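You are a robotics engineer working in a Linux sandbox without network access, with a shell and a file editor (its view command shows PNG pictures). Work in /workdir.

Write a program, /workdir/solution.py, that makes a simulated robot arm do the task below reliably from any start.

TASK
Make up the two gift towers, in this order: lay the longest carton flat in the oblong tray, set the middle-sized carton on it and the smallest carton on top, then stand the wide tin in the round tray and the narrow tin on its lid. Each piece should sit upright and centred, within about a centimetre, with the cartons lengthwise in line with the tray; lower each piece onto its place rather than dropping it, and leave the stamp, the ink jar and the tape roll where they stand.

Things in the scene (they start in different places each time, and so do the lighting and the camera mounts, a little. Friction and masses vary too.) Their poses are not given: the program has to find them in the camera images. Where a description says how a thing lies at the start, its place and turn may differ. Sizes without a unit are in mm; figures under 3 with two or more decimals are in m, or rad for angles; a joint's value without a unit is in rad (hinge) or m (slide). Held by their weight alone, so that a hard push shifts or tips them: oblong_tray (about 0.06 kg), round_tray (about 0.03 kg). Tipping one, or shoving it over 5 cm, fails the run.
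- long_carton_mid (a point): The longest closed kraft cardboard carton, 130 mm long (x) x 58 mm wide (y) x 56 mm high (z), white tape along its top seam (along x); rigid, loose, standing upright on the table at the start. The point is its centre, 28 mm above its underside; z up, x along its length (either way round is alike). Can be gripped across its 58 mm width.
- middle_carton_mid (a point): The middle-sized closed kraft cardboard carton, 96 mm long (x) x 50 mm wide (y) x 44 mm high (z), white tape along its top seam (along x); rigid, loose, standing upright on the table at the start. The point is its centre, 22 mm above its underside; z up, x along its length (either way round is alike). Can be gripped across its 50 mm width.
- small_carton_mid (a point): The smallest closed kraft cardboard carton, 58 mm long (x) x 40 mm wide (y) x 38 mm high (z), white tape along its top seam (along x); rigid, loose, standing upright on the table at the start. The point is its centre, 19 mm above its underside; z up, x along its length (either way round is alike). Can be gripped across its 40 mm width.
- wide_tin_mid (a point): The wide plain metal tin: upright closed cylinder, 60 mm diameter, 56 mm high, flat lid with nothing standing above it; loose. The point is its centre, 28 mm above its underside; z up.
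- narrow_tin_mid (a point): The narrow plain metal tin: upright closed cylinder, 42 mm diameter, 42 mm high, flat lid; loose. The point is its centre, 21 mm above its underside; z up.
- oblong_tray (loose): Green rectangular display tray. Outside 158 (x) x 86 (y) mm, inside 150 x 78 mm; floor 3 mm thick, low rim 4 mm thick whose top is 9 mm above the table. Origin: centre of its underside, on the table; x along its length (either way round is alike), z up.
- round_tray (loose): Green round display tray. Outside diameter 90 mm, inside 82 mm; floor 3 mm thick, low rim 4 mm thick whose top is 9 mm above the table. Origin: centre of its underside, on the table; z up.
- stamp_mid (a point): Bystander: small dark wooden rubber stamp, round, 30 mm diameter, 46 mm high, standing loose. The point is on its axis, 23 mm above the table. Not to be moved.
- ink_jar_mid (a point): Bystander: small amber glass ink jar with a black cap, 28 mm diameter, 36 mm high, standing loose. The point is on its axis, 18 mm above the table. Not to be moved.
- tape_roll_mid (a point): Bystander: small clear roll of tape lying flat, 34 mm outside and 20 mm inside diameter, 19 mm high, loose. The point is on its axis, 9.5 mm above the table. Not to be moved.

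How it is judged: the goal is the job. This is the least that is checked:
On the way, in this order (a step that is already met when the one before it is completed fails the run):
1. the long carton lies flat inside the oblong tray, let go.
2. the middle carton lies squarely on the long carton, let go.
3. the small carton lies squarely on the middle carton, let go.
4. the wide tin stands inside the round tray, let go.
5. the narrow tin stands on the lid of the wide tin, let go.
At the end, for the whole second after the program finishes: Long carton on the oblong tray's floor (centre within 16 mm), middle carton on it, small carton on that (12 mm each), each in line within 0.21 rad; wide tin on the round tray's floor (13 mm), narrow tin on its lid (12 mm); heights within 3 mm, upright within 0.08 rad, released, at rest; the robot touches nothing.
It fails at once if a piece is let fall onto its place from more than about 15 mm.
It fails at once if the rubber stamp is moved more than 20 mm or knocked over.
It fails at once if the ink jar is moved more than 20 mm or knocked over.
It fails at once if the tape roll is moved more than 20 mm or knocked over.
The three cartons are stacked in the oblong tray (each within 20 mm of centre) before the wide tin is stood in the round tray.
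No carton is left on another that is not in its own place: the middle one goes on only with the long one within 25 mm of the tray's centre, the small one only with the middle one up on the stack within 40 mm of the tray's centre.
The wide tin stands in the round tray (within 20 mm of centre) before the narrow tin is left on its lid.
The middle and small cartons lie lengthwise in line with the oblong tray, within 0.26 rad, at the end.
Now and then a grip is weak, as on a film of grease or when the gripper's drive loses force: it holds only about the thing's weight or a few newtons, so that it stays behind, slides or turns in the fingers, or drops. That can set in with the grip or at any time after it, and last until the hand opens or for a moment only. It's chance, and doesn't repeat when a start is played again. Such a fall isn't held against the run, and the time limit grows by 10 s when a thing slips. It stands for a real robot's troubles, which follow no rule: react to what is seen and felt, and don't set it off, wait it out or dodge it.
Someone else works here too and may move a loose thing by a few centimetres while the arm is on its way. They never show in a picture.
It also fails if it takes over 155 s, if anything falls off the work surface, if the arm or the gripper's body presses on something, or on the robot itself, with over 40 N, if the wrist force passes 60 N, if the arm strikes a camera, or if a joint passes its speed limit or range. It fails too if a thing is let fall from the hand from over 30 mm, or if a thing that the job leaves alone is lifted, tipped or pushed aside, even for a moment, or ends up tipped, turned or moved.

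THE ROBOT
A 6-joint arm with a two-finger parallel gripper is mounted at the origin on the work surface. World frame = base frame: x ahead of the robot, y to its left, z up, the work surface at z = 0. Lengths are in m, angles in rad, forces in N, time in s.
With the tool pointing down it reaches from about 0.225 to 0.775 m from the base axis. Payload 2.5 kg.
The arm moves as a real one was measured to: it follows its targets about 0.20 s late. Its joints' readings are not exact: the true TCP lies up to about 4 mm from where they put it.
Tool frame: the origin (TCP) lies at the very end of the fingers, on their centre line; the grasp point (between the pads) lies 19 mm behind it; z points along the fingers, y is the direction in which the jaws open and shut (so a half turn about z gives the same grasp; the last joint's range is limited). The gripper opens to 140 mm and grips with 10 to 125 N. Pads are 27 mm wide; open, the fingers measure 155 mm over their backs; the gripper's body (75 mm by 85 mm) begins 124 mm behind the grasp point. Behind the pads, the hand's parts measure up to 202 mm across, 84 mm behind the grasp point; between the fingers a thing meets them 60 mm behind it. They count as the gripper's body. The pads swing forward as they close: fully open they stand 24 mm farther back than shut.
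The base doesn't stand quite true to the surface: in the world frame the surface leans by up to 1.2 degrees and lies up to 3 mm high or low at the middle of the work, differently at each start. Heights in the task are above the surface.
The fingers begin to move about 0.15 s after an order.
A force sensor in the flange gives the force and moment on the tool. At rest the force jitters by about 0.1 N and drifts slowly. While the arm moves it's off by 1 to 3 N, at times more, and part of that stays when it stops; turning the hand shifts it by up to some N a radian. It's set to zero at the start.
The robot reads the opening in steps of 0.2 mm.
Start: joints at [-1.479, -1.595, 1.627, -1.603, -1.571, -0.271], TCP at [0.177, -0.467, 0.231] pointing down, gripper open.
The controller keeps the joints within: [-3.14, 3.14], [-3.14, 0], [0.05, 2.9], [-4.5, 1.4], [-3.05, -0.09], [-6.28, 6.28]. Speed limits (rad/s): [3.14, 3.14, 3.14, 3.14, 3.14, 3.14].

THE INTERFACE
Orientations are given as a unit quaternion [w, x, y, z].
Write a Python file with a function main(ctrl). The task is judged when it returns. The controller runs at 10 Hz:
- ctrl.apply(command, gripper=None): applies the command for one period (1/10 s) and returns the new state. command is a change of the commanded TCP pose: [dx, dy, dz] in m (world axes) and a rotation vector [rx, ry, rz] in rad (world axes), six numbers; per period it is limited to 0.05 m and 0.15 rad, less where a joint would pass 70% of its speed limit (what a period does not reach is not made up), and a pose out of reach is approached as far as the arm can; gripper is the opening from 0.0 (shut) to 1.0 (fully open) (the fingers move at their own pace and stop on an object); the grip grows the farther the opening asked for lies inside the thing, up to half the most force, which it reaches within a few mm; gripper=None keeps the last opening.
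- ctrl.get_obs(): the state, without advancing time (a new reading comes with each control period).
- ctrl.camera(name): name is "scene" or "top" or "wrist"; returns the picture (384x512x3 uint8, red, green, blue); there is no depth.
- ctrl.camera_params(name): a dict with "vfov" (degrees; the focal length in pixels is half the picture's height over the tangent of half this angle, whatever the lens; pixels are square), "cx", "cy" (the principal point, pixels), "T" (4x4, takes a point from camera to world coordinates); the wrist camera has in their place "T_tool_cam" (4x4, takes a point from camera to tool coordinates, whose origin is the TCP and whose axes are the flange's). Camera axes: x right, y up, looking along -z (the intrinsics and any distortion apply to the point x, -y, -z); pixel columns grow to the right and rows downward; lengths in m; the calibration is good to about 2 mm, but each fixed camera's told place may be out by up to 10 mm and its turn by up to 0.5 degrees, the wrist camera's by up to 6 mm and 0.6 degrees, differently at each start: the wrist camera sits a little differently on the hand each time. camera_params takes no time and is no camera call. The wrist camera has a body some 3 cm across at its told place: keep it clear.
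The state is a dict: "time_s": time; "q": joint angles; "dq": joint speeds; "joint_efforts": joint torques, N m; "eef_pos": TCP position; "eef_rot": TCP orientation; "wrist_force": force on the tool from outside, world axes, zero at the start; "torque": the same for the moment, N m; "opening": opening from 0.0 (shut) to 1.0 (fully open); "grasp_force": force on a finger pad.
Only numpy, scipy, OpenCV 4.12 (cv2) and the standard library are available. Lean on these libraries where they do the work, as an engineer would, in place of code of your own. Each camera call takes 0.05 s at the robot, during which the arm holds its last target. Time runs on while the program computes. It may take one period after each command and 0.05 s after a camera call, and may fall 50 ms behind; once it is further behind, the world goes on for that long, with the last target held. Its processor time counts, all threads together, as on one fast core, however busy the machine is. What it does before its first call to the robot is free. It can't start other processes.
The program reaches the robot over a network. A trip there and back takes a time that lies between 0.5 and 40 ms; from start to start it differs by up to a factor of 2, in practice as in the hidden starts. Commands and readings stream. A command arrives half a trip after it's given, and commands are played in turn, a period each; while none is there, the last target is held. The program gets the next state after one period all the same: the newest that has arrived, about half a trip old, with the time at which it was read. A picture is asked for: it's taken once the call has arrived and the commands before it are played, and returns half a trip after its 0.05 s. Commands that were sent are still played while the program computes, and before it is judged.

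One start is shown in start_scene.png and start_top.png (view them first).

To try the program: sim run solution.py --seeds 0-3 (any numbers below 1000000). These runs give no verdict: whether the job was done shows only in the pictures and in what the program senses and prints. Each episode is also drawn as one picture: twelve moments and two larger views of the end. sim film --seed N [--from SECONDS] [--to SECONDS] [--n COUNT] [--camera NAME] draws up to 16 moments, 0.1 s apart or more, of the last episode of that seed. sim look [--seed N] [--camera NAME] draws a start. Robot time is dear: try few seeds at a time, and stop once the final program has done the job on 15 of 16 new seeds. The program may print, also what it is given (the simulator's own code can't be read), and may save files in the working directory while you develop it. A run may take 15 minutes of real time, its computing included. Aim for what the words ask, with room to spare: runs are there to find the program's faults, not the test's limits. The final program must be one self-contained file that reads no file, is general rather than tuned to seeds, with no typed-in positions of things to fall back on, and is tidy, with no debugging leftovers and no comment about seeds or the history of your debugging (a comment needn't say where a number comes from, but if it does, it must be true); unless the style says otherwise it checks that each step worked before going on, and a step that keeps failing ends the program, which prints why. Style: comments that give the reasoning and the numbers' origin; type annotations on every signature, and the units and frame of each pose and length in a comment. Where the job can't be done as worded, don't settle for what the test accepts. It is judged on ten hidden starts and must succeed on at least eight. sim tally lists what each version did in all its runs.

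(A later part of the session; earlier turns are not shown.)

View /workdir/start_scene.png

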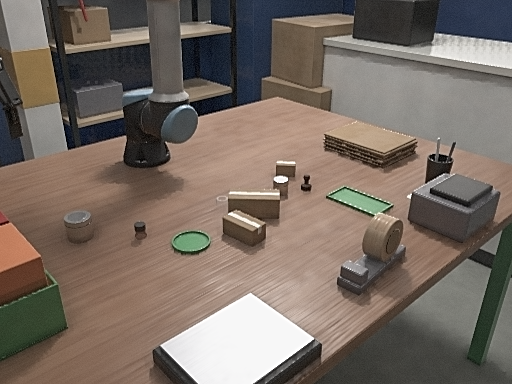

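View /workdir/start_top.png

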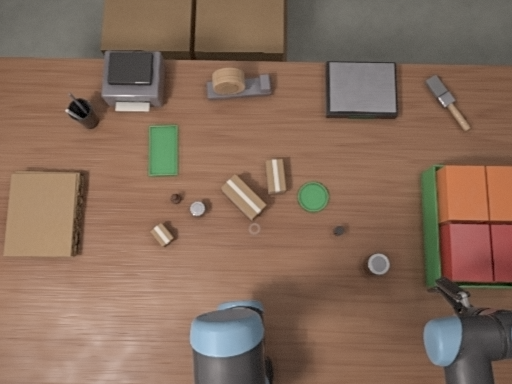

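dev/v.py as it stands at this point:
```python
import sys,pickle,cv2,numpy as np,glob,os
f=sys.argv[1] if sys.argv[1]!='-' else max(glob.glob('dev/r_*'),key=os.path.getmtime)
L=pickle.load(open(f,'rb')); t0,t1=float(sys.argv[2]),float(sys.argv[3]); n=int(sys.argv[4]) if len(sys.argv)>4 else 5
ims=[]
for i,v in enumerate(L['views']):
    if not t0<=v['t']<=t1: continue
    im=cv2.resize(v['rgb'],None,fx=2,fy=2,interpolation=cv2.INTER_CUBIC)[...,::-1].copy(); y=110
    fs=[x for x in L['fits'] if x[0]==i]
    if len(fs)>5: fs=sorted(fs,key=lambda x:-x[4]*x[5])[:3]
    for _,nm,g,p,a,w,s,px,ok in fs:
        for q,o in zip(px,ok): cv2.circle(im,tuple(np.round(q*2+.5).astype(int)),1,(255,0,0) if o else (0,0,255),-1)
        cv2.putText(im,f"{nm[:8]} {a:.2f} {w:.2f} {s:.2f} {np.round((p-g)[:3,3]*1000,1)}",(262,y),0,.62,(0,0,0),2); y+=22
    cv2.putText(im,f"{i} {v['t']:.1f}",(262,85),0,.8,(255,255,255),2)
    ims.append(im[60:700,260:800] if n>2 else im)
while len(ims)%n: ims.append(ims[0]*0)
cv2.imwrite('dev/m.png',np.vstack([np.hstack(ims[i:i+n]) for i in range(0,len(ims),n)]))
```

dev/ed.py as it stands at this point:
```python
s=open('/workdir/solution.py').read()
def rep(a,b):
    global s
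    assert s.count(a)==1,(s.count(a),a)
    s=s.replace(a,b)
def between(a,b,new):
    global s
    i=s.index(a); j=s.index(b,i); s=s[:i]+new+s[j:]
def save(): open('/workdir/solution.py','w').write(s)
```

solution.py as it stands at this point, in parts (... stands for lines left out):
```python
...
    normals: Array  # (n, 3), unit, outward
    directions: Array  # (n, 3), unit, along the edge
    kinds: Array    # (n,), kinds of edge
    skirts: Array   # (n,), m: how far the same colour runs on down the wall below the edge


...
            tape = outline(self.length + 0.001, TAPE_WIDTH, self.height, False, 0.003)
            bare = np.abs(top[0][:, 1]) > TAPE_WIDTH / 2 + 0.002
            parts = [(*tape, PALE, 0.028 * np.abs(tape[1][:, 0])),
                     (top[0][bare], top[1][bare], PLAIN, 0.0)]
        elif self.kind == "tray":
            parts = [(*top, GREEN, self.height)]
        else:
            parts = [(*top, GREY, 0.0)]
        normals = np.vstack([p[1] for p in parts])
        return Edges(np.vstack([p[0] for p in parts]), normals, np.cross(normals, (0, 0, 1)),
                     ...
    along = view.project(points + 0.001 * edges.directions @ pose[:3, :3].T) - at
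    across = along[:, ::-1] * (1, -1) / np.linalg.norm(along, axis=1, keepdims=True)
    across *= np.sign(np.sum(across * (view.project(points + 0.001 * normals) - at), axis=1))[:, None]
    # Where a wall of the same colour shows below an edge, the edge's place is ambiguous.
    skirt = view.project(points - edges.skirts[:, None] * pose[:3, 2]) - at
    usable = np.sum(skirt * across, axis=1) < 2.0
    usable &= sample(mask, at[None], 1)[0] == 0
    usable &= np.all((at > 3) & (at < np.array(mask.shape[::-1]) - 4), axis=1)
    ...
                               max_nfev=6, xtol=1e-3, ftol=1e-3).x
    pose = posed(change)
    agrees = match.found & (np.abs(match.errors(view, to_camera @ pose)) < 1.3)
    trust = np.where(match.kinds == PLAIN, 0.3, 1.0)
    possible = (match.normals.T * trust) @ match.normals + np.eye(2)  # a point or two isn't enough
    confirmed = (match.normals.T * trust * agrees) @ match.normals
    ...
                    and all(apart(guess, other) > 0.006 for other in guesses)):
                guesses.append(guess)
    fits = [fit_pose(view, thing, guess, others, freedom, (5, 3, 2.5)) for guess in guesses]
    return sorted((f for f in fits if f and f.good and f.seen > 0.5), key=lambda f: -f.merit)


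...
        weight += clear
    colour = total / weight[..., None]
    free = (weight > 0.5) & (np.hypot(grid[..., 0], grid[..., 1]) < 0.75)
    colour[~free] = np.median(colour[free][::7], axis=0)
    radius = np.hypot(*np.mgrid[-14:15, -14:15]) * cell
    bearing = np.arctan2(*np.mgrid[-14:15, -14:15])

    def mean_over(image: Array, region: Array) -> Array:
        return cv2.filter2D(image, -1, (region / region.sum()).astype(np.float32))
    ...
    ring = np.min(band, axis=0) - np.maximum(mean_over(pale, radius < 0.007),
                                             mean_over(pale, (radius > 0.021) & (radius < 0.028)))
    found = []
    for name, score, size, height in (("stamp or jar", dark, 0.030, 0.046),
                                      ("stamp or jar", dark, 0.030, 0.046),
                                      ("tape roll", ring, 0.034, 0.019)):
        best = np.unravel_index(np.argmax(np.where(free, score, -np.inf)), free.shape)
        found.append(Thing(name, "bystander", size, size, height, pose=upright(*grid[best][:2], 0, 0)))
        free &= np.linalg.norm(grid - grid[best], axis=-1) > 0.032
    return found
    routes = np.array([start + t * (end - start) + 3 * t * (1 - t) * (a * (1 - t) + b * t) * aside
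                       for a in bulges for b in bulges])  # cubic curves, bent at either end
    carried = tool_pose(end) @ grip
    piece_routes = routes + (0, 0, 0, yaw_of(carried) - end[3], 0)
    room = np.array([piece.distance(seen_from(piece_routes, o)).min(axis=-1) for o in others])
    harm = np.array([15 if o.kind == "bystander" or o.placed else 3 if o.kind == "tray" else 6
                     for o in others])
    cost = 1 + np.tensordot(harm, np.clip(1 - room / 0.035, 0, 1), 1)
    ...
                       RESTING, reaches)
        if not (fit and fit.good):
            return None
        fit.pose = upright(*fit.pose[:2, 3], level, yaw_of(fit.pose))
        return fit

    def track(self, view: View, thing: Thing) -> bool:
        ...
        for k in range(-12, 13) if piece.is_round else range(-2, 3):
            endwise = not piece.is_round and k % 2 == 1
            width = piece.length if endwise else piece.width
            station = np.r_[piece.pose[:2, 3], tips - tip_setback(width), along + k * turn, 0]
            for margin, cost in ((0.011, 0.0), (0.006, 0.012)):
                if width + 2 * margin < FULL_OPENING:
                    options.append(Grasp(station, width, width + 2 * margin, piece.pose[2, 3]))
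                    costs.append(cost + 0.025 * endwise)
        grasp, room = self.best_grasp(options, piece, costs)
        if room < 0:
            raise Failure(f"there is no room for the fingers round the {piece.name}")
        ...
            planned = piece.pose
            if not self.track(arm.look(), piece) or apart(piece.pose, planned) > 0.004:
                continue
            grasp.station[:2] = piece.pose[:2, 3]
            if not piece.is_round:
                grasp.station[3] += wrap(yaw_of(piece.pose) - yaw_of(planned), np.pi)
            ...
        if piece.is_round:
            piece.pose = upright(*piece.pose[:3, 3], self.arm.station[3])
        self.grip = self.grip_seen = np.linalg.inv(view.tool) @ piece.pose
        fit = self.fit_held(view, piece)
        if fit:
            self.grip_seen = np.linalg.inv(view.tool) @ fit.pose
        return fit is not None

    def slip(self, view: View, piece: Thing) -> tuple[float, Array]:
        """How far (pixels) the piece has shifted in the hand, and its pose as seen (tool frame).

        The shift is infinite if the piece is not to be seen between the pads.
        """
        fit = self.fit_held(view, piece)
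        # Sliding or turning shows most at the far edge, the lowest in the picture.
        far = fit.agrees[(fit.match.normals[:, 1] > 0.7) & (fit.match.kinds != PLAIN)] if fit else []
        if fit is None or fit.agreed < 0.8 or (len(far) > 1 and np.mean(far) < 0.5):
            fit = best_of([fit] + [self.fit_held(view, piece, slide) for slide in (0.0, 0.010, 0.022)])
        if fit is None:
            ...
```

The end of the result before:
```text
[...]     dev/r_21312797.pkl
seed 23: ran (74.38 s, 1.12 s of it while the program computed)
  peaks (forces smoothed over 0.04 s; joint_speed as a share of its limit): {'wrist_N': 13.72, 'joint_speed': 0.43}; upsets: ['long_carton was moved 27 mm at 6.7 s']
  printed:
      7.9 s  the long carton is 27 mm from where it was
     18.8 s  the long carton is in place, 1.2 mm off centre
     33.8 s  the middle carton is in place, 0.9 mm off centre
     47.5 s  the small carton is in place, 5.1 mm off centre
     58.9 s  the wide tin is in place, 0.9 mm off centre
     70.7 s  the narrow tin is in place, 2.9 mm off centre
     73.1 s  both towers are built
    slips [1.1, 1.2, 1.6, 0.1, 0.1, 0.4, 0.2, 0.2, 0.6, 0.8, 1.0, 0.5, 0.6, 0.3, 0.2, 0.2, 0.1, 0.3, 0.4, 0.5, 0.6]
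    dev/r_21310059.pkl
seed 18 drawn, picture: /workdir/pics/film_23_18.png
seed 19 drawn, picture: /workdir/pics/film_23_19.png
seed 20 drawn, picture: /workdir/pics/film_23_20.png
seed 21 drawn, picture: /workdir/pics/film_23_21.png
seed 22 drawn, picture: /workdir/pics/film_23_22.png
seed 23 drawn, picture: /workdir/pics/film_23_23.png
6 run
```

```bash
cd /workdir; python3 dev/v.py dev/r_21264813.pkl 72 81 5; cp dev/m.png dev/z.png; python3 dev/v.py dev/r_21310059.pkl 42.5 47.6 4; cp dev/m.png dev/w.png; python3 dev/v.py dev/r_21312797.pkl 24 32 5; cp dev/m.png dev/y.png
cat > dev/by.py <<'E'
import pickle,glob,cv2,numpy as np,sys,os
ims=[]
for f in sorted(glob.glob('dev/r_*'),key=os.path.getmtime)[-int(sys.argv[1]):]:
    im,P=pickle.load(open(f,'rb'))['top']; im=cv2.resize(im,None,fx=2,fy=2,interpolation=cv2.INTER_CUBIC)[...,::-1].copy()
    for p in P[:3]:
        cv2.circle(im,tuple((p.mean(0)*2).astype(int)),22,(255,0,0),1)
    im=im[200:600,180:860]; cv2.putText(im,f[6:14],(5,20),0,.6,(0,0,0),2); ims.append(im)
while len(ims)%3: ims.append(ims[0]*0)
cv2.imwrite('dev/m.png',np.vstack([np.hstack(ims[i:i+3]) for i in range(0,len(ims),3)]))
E
python3 dev/by.py 15
```

View /workdir/dev/z.png

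View /workdir/dev/w.png

View /workdir/dev/y.png

View /workdir/dev/m.png

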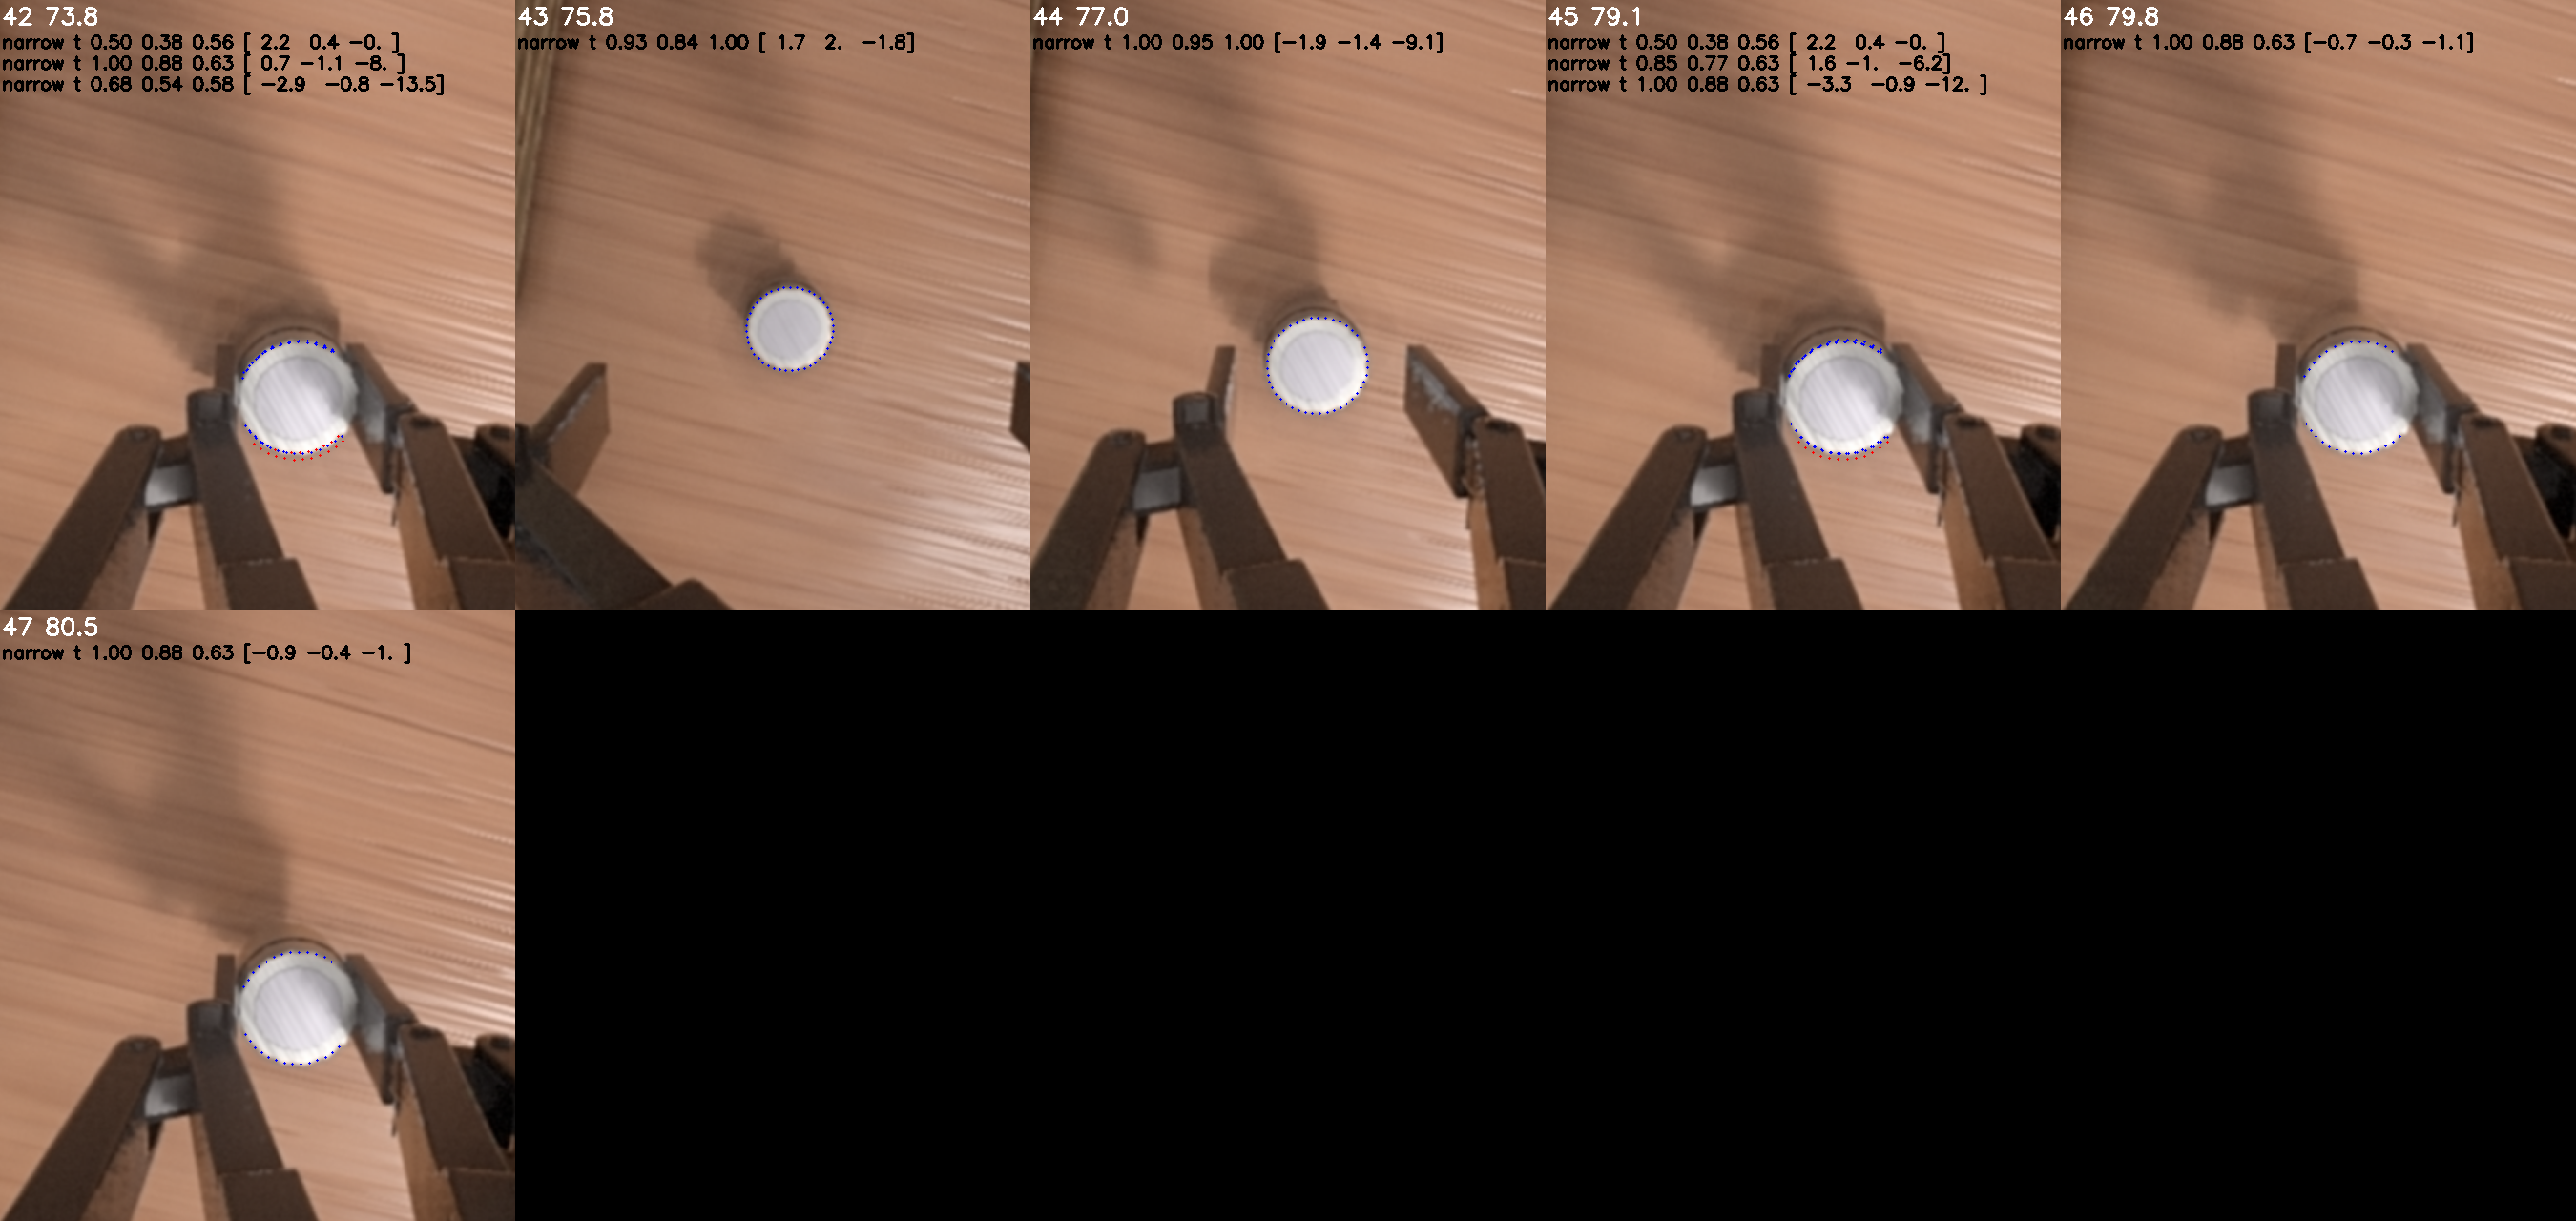

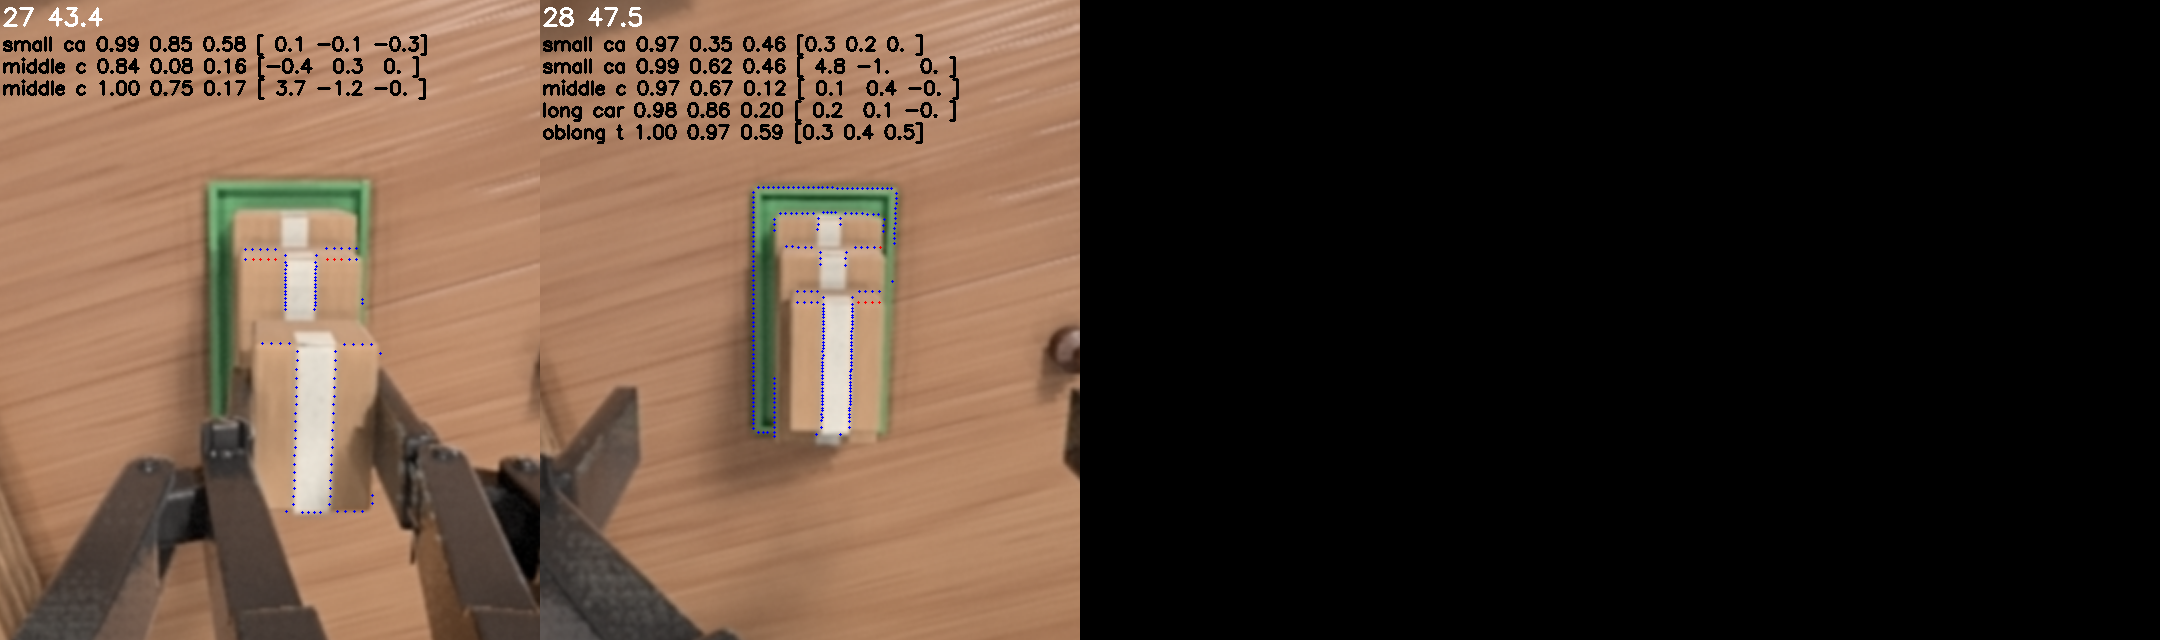

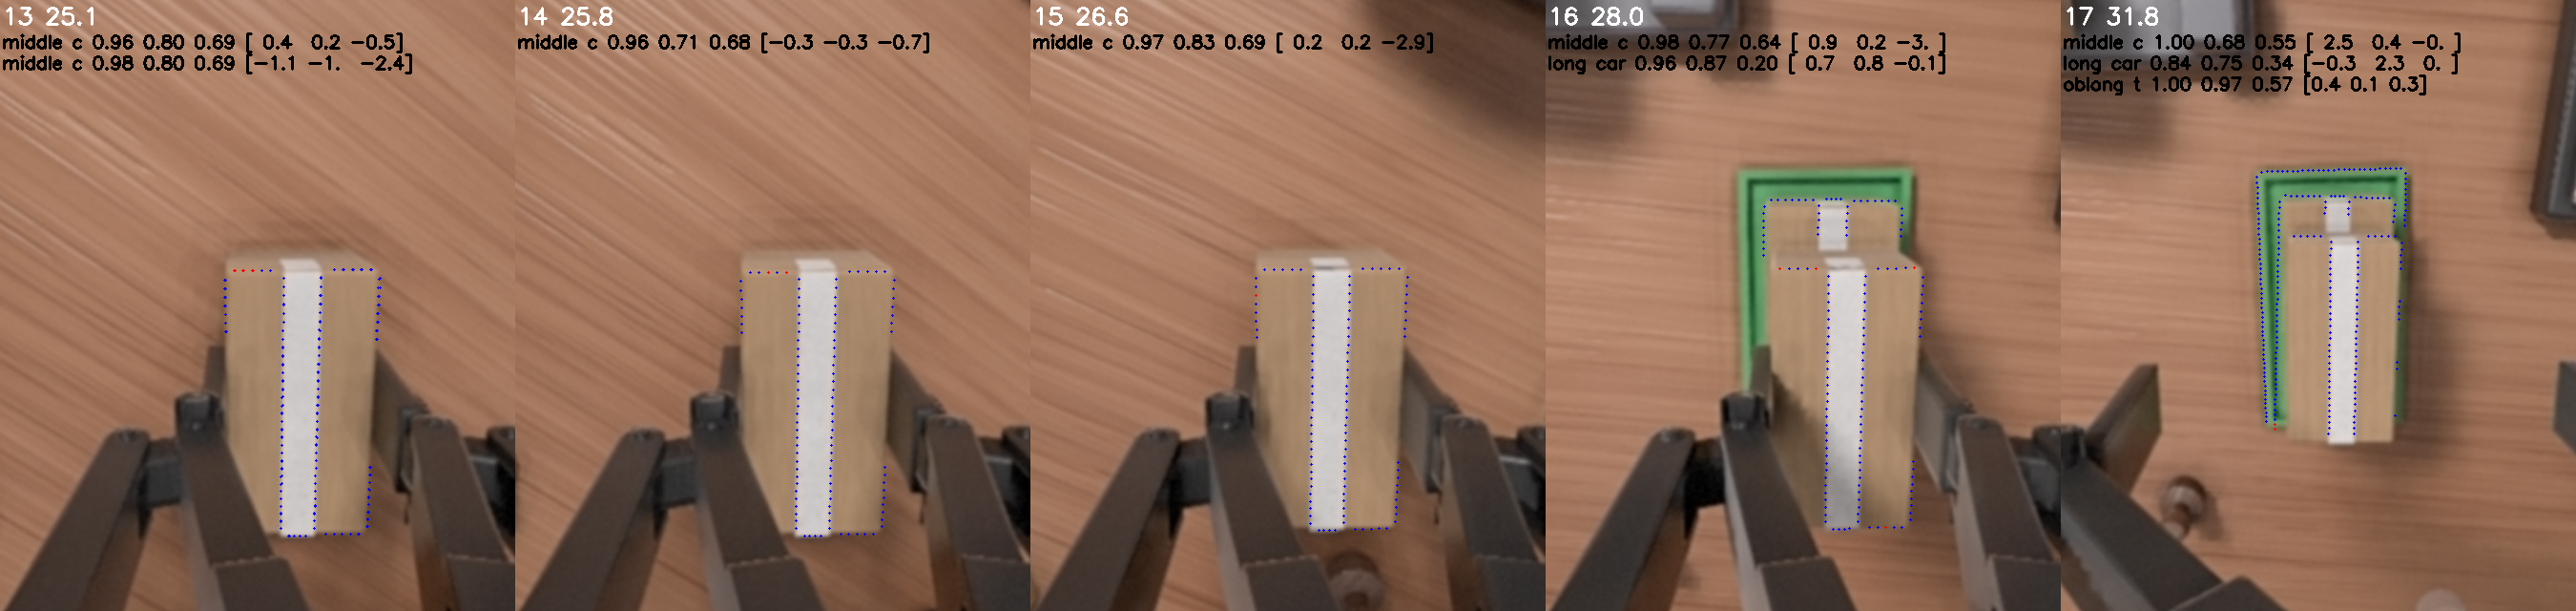

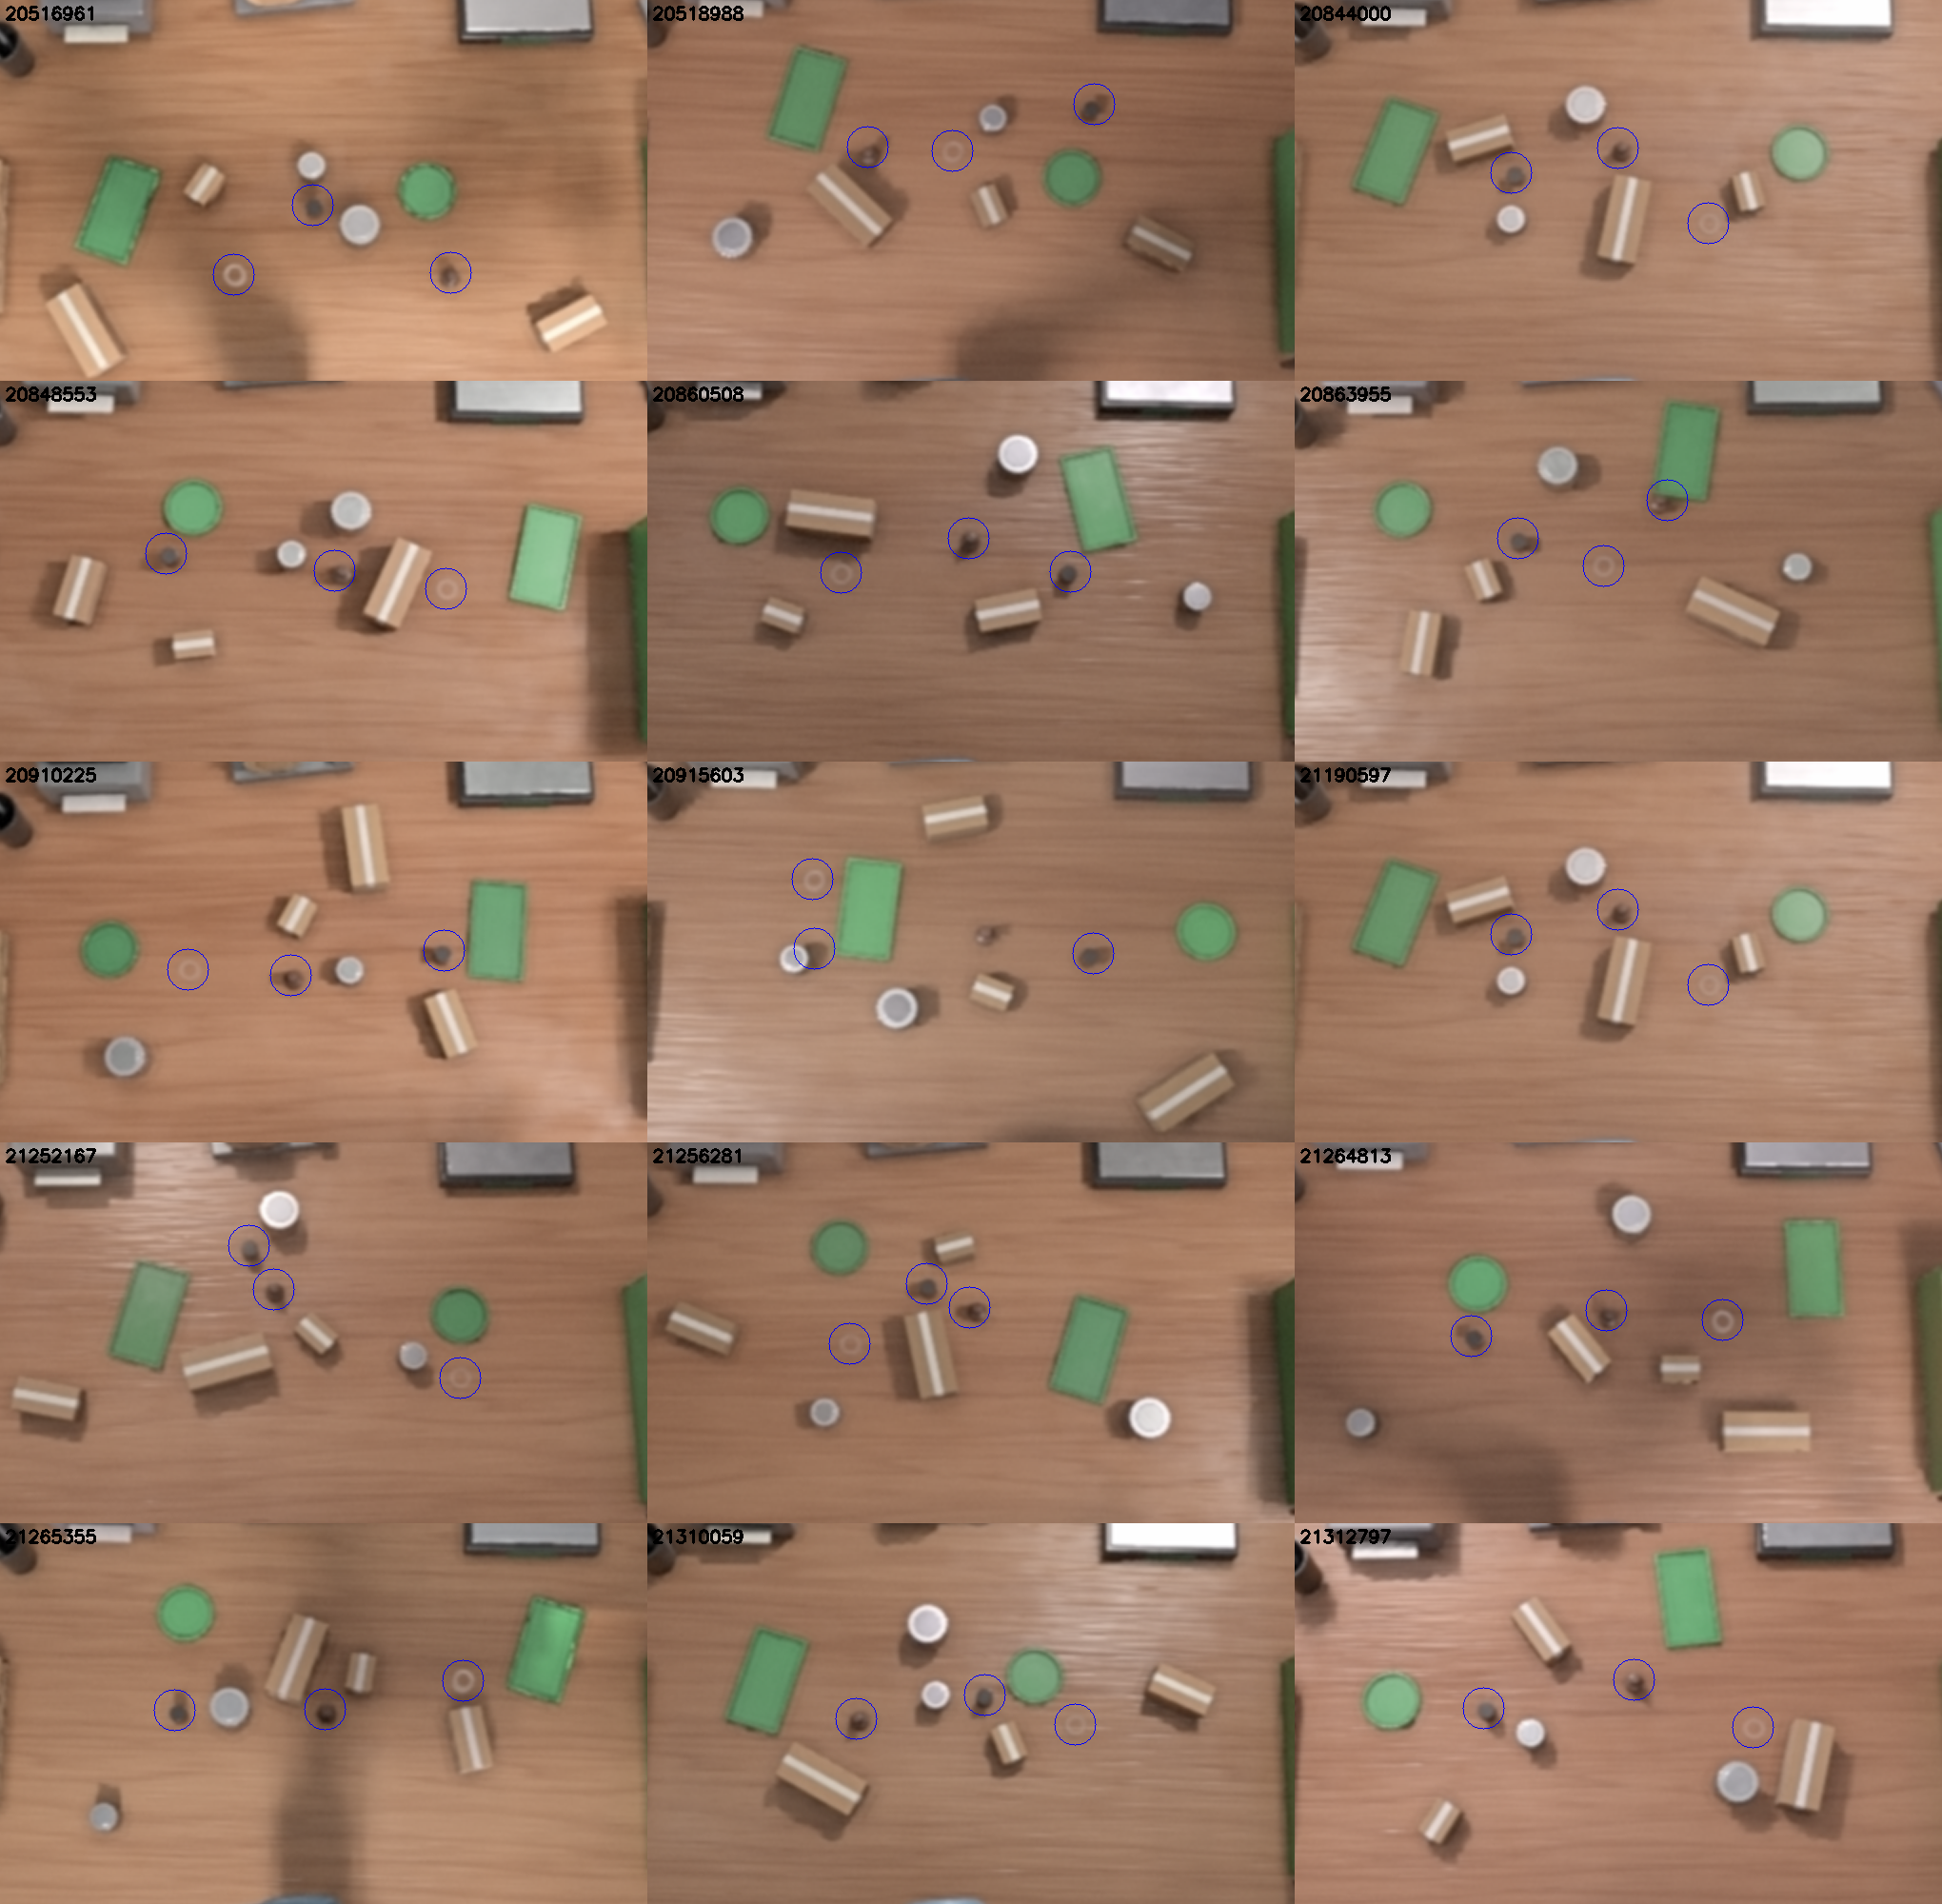

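```bash
cd /workdir; cat > dev/e5.py <<'E'
from ed import *
rep('''                     (top[0][bare], top[1][bare], PLAIN, 0.0)]''','''                     (top[0][bare], top[1][bare], PLAIN, 0.0),
                     (top[0][bare] * (1, 1, 0), top[1][bare], PLAIN, -self.height)]''')
rep('''            parts = [(*top, GREY, 0.0)]''','''            # The lid's edge is rounded off, so it shows about half a millimetre inside the wall.
            parts = [(top[0] - 0.0005 * top[1], top[1], GREY, 0.0)]''')
rep("    skirts: Array   # (n,), m: how far the same colour runs on down the wall below the edge","    skirts: Array   # (n,), m: how far its colour runs on down the wall; for a wall's foot, -height")
rep('''    # Where a wall of the same colour shows below an edge, the edge's place is ambiguous.
''','''    # Where its colour shows on the wall below, an edge is ambiguous; a foot needs its wall in view.
''')
rep("np.sum(skirt * across, axis=1) < 2.0","np.sum(skirt * across, axis=1) < np.where(edges.skirts < 0, -4.0, 2.0)")
rep("    trust = np.where(match.kinds == PLAIN, 0.3, 1.0)","    trust = np.where(match.kinds == PLAIN, np.where(match.found, 0.3, 0.15), 1.0)  # may be too faint")
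rep('''        fit.pose = upright(*fit.pose[:2, 3], level, yaw_of(fit.pose))
''','''        # Its apparent size tells its height less well than the known level does.
        middle = view.project(transform(fit.pose, np.array([[0, 0, thing.height]])))
        fit.pose = upright(*view.on_plane(middle, level + thing.height)[0, :2], level, yaw_of(fit.pose))
''')
rep('''        fit = self.fit_held(view, piece)
        if fit:
''','''        fit = self.fit_held(view, piece)
        if fit is None or fit.agreed < 0.85:
            fit = best_of([fit, self.fit_held(view, piece, 0.0)])
        if fit:
''')
rep("seen > 0.5), key","seen > 0.4), key")
between("            station = np.r_[piece.pose[:2, 3], tips","        grasp, room = self.best_grasp",'''            yaw = along + k * turn
            # Off centre if need be, and then forward, so that the piece won't hide its place.
            for shift in (0.0,) if piece.is_round or endwise else (0.0, 0.25 * piece.length):
                place = piece.pose[:2, 3] + shift * np.array([np.cos(yaw), np.sin(yaw)])
                station = np.r_[place, tips - tip_setback(width), yaw, 0]
                for margin, cost in ((0.011, 0.0), (0.006, 0.012), (0.003, 0.024)):
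                    if width + 2 * margin < FULL_OPENING:
                        options.append(Grasp(station, width, width + 2 * margin, piece.pose[2, 3]))
                        costs.append(cost + 0.025 * endwise + 0.020 * (shift > 0))
''')
rep("grasp.station[:2] = piece.pose[:2, 3]","grasp.station[:2] += (piece.pose - planned)[:2, 3]")
rep('''    piece_routes = routes + (0, 0, 0, yaw_of(carried) - end[3], 0)
''','''    piece_routes = routes + (0, 0, 0, yaw_of(carried) - end[3], 0)
    piece_routes[..., :2] += grip[0, 3] * np.dstack([np.cos(routes[..., 3]), np.sin(routes[..., 3])])
''')
rep('''    colour[~free] = np.median(colour[free][::7], axis=0)
''','''    colour[~free] = np.median(colour[free][::7], axis=0)
    for thing in things:  # none can have its middle this close to another thing, but a shadow can
        free &= thing.distance(transform(np.linalg.inv(thing.pose), grid)) > 0.015
''')
save()
E
cd dev; python3 e5.py; cd ..; cat > dev/t5.py <<'E'
import sys,pickle,glob,os; sys.path.insert(0,'.')
src=open('solution.py').read().replace("        found.append(Thing(name, \"bystander\"","        SC.append((float(score[best]),grid[best][:2])); DB.update(c=colour,d=dark)\n        found.append(Thing(name, \"bystander\"").replace('(("stamp or jar", dark, 0.030, 0.046),','(("stamp or jar", dark, 0.030, 0.046),("x",dark,.03,.046),')
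for a,b in zip(sys.argv[1::2],sys.argv[2::2]): assert a in src; src=src.replace(a,b)
SC=[];DB={}; exec(src)
W={'vfov': 62.49628055402075, 'cx': 251.88290893079076, 'cy': 192.81378004180925,'T_tool_cam':np.eye(4)}
TP={'vfov': 45.22334444584754, 'cx': 254.92982725478194, 'cy': 199.59109909106795}
class C:
    def camera_params(s,n): return W
    def get_obs(s): return dict(eef_rot=[0,1,0,0],eef_pos=[0,0,0],time_s=0)
def mk(rgb,P,pose):
    v=View(rgb,P,pose); v.rgb=rgb.astype(np.float32); v.channels=cv2.transform(v.rgb,CHANNELS); return v
if not os.path.exists('dev/cache.pk'):
  out=[]
  for f in sorted(glob.glob('dev/r_*')):
    L=pickle.load(open(f,'rb')); j=Job(C()); T=j.things
    for t,(n,p) in zip(T,L['views'][3]['things']): t.pose=p
    im,P=L['top']; v=mk(im,TP,np.eye(4))
    K=np.array([[v.focal,0,v.centre[0]],[0,v.focal,v.centre[1]],[0,0,1]])
    ok,r,t=cv2.solvePnP(np.vstack([transform(t.pose,t.rim()) for t in T]),np.vstack(P[-7:]),K,None,flags=cv2.SOLVEPNP_SQPNP)
    v.pose=np.linalg.inv(rigid(t.ravel(),r.ravel()))@np.diag([1,-1,-1,1.]); V=[v]
    for r in L['views'][:3]:
        v=mk(r['rgb'],W,r['pose']); v.hide_hand(r['tool'],.14); V.append(v)
    S=[(v,t,x) for v in V for t in T for x in detect(v,t,0,[],UNSURE) if apart(x.pose,t.pose)<.03]
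    calibrate(V,S,np.linalg.inv(r['tool'])@r['pose']); out.append((f,V,T)); print(f,len(S))
  pickle.dump(out,open('dev/cache.pk','wb'))
ims=[]
for f,V,T in pickle.load(open('dev/cache.pk','rb')):
    SC.clear(); find_bystanders(V,T); print(f[6:14],[round(s,2) for s,_ in SC])
    c=DB['c'].astype(np.uint8)[...,::-1].copy()
    for k,(s,p) in enumerate(SC): cv2.circle(c,(int((p[1]+.48)/.002),int((p[0]-.22)/.002)),14,[(255,0,0),(255,0,0),(0,0,255),(0,255,0)][k])
    ims.append(c)
while len(ims)%4: ims.append(c*0)
cv2.imwrite('dev/m.png',np.vstack([np.hstack(ims[i:i+4]) for i in range(0,len(ims),4)]))
E
python3 dev/t5.py
```

View /workdir/dev/m.png

```text
dev/r_20294008.pkl 17
dev/r_20500121.pkl 18
dev/r_20502823.pkl 17
dev/r_20516961.pkl 20
dev/r_20518988.pkl 21
dev/r_20844000.pkl 19
dev/r_20848553.pkl 18
dev/r_20860508.pkl 17
dev/r_20863955.pkl 17
dev/r_20910225.pkl 19
dev/r_20915603.pkl 18
dev/r_21190597.pkl 19
dev/r_21252167.pkl 20
dev/r_21256281.pkl 19
dev/r_21264813.pkl 16
dev/r_21265355.pkl 15
dev/r_21310059.pkl 18
dev/r_21312797.pkl 17
20294008 [0.88, 0.37, 0.31, 11.24]
20500121 [0.8, 0.34, 0.22, 9.87]
20502823 [0.63, 0.3, 0.24, 8.25]
20516961 [0.62, 0.51, 0.18, 10.44]
20518988 [0.82, 0.28, 0.22, 10.19]
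20844000 [0.59, 0.38, 0.22, 7.52]
20848553 [0.8, 0.34, 0.22, 9.84]
20860508 [0.56, 0.34, 0.22, 9.84]
20863955 [0.63, 0.3, 0.24, 8.25]
20910225 [0.61, 0.37, 0.27, 10.42]
20915603 [0.67, 0.28, 0.26, 11.57]
21190597 [0.59, 0.38, 0.22, 7.52]
21252167 [0.66, 0.48, 0.24, 9.0]
21256281 [0.72, 0.46, 0.24, 9.98]
21264813 [0.7, 0.38, 0.2, 9.77]
21265355 [0.81, 0.4, 0.22, 10.73]
21310059 [0.71, 0.38, 0.25, 10.12]
21312797 [0.77, 0.36, 0.29, 7.51]
```

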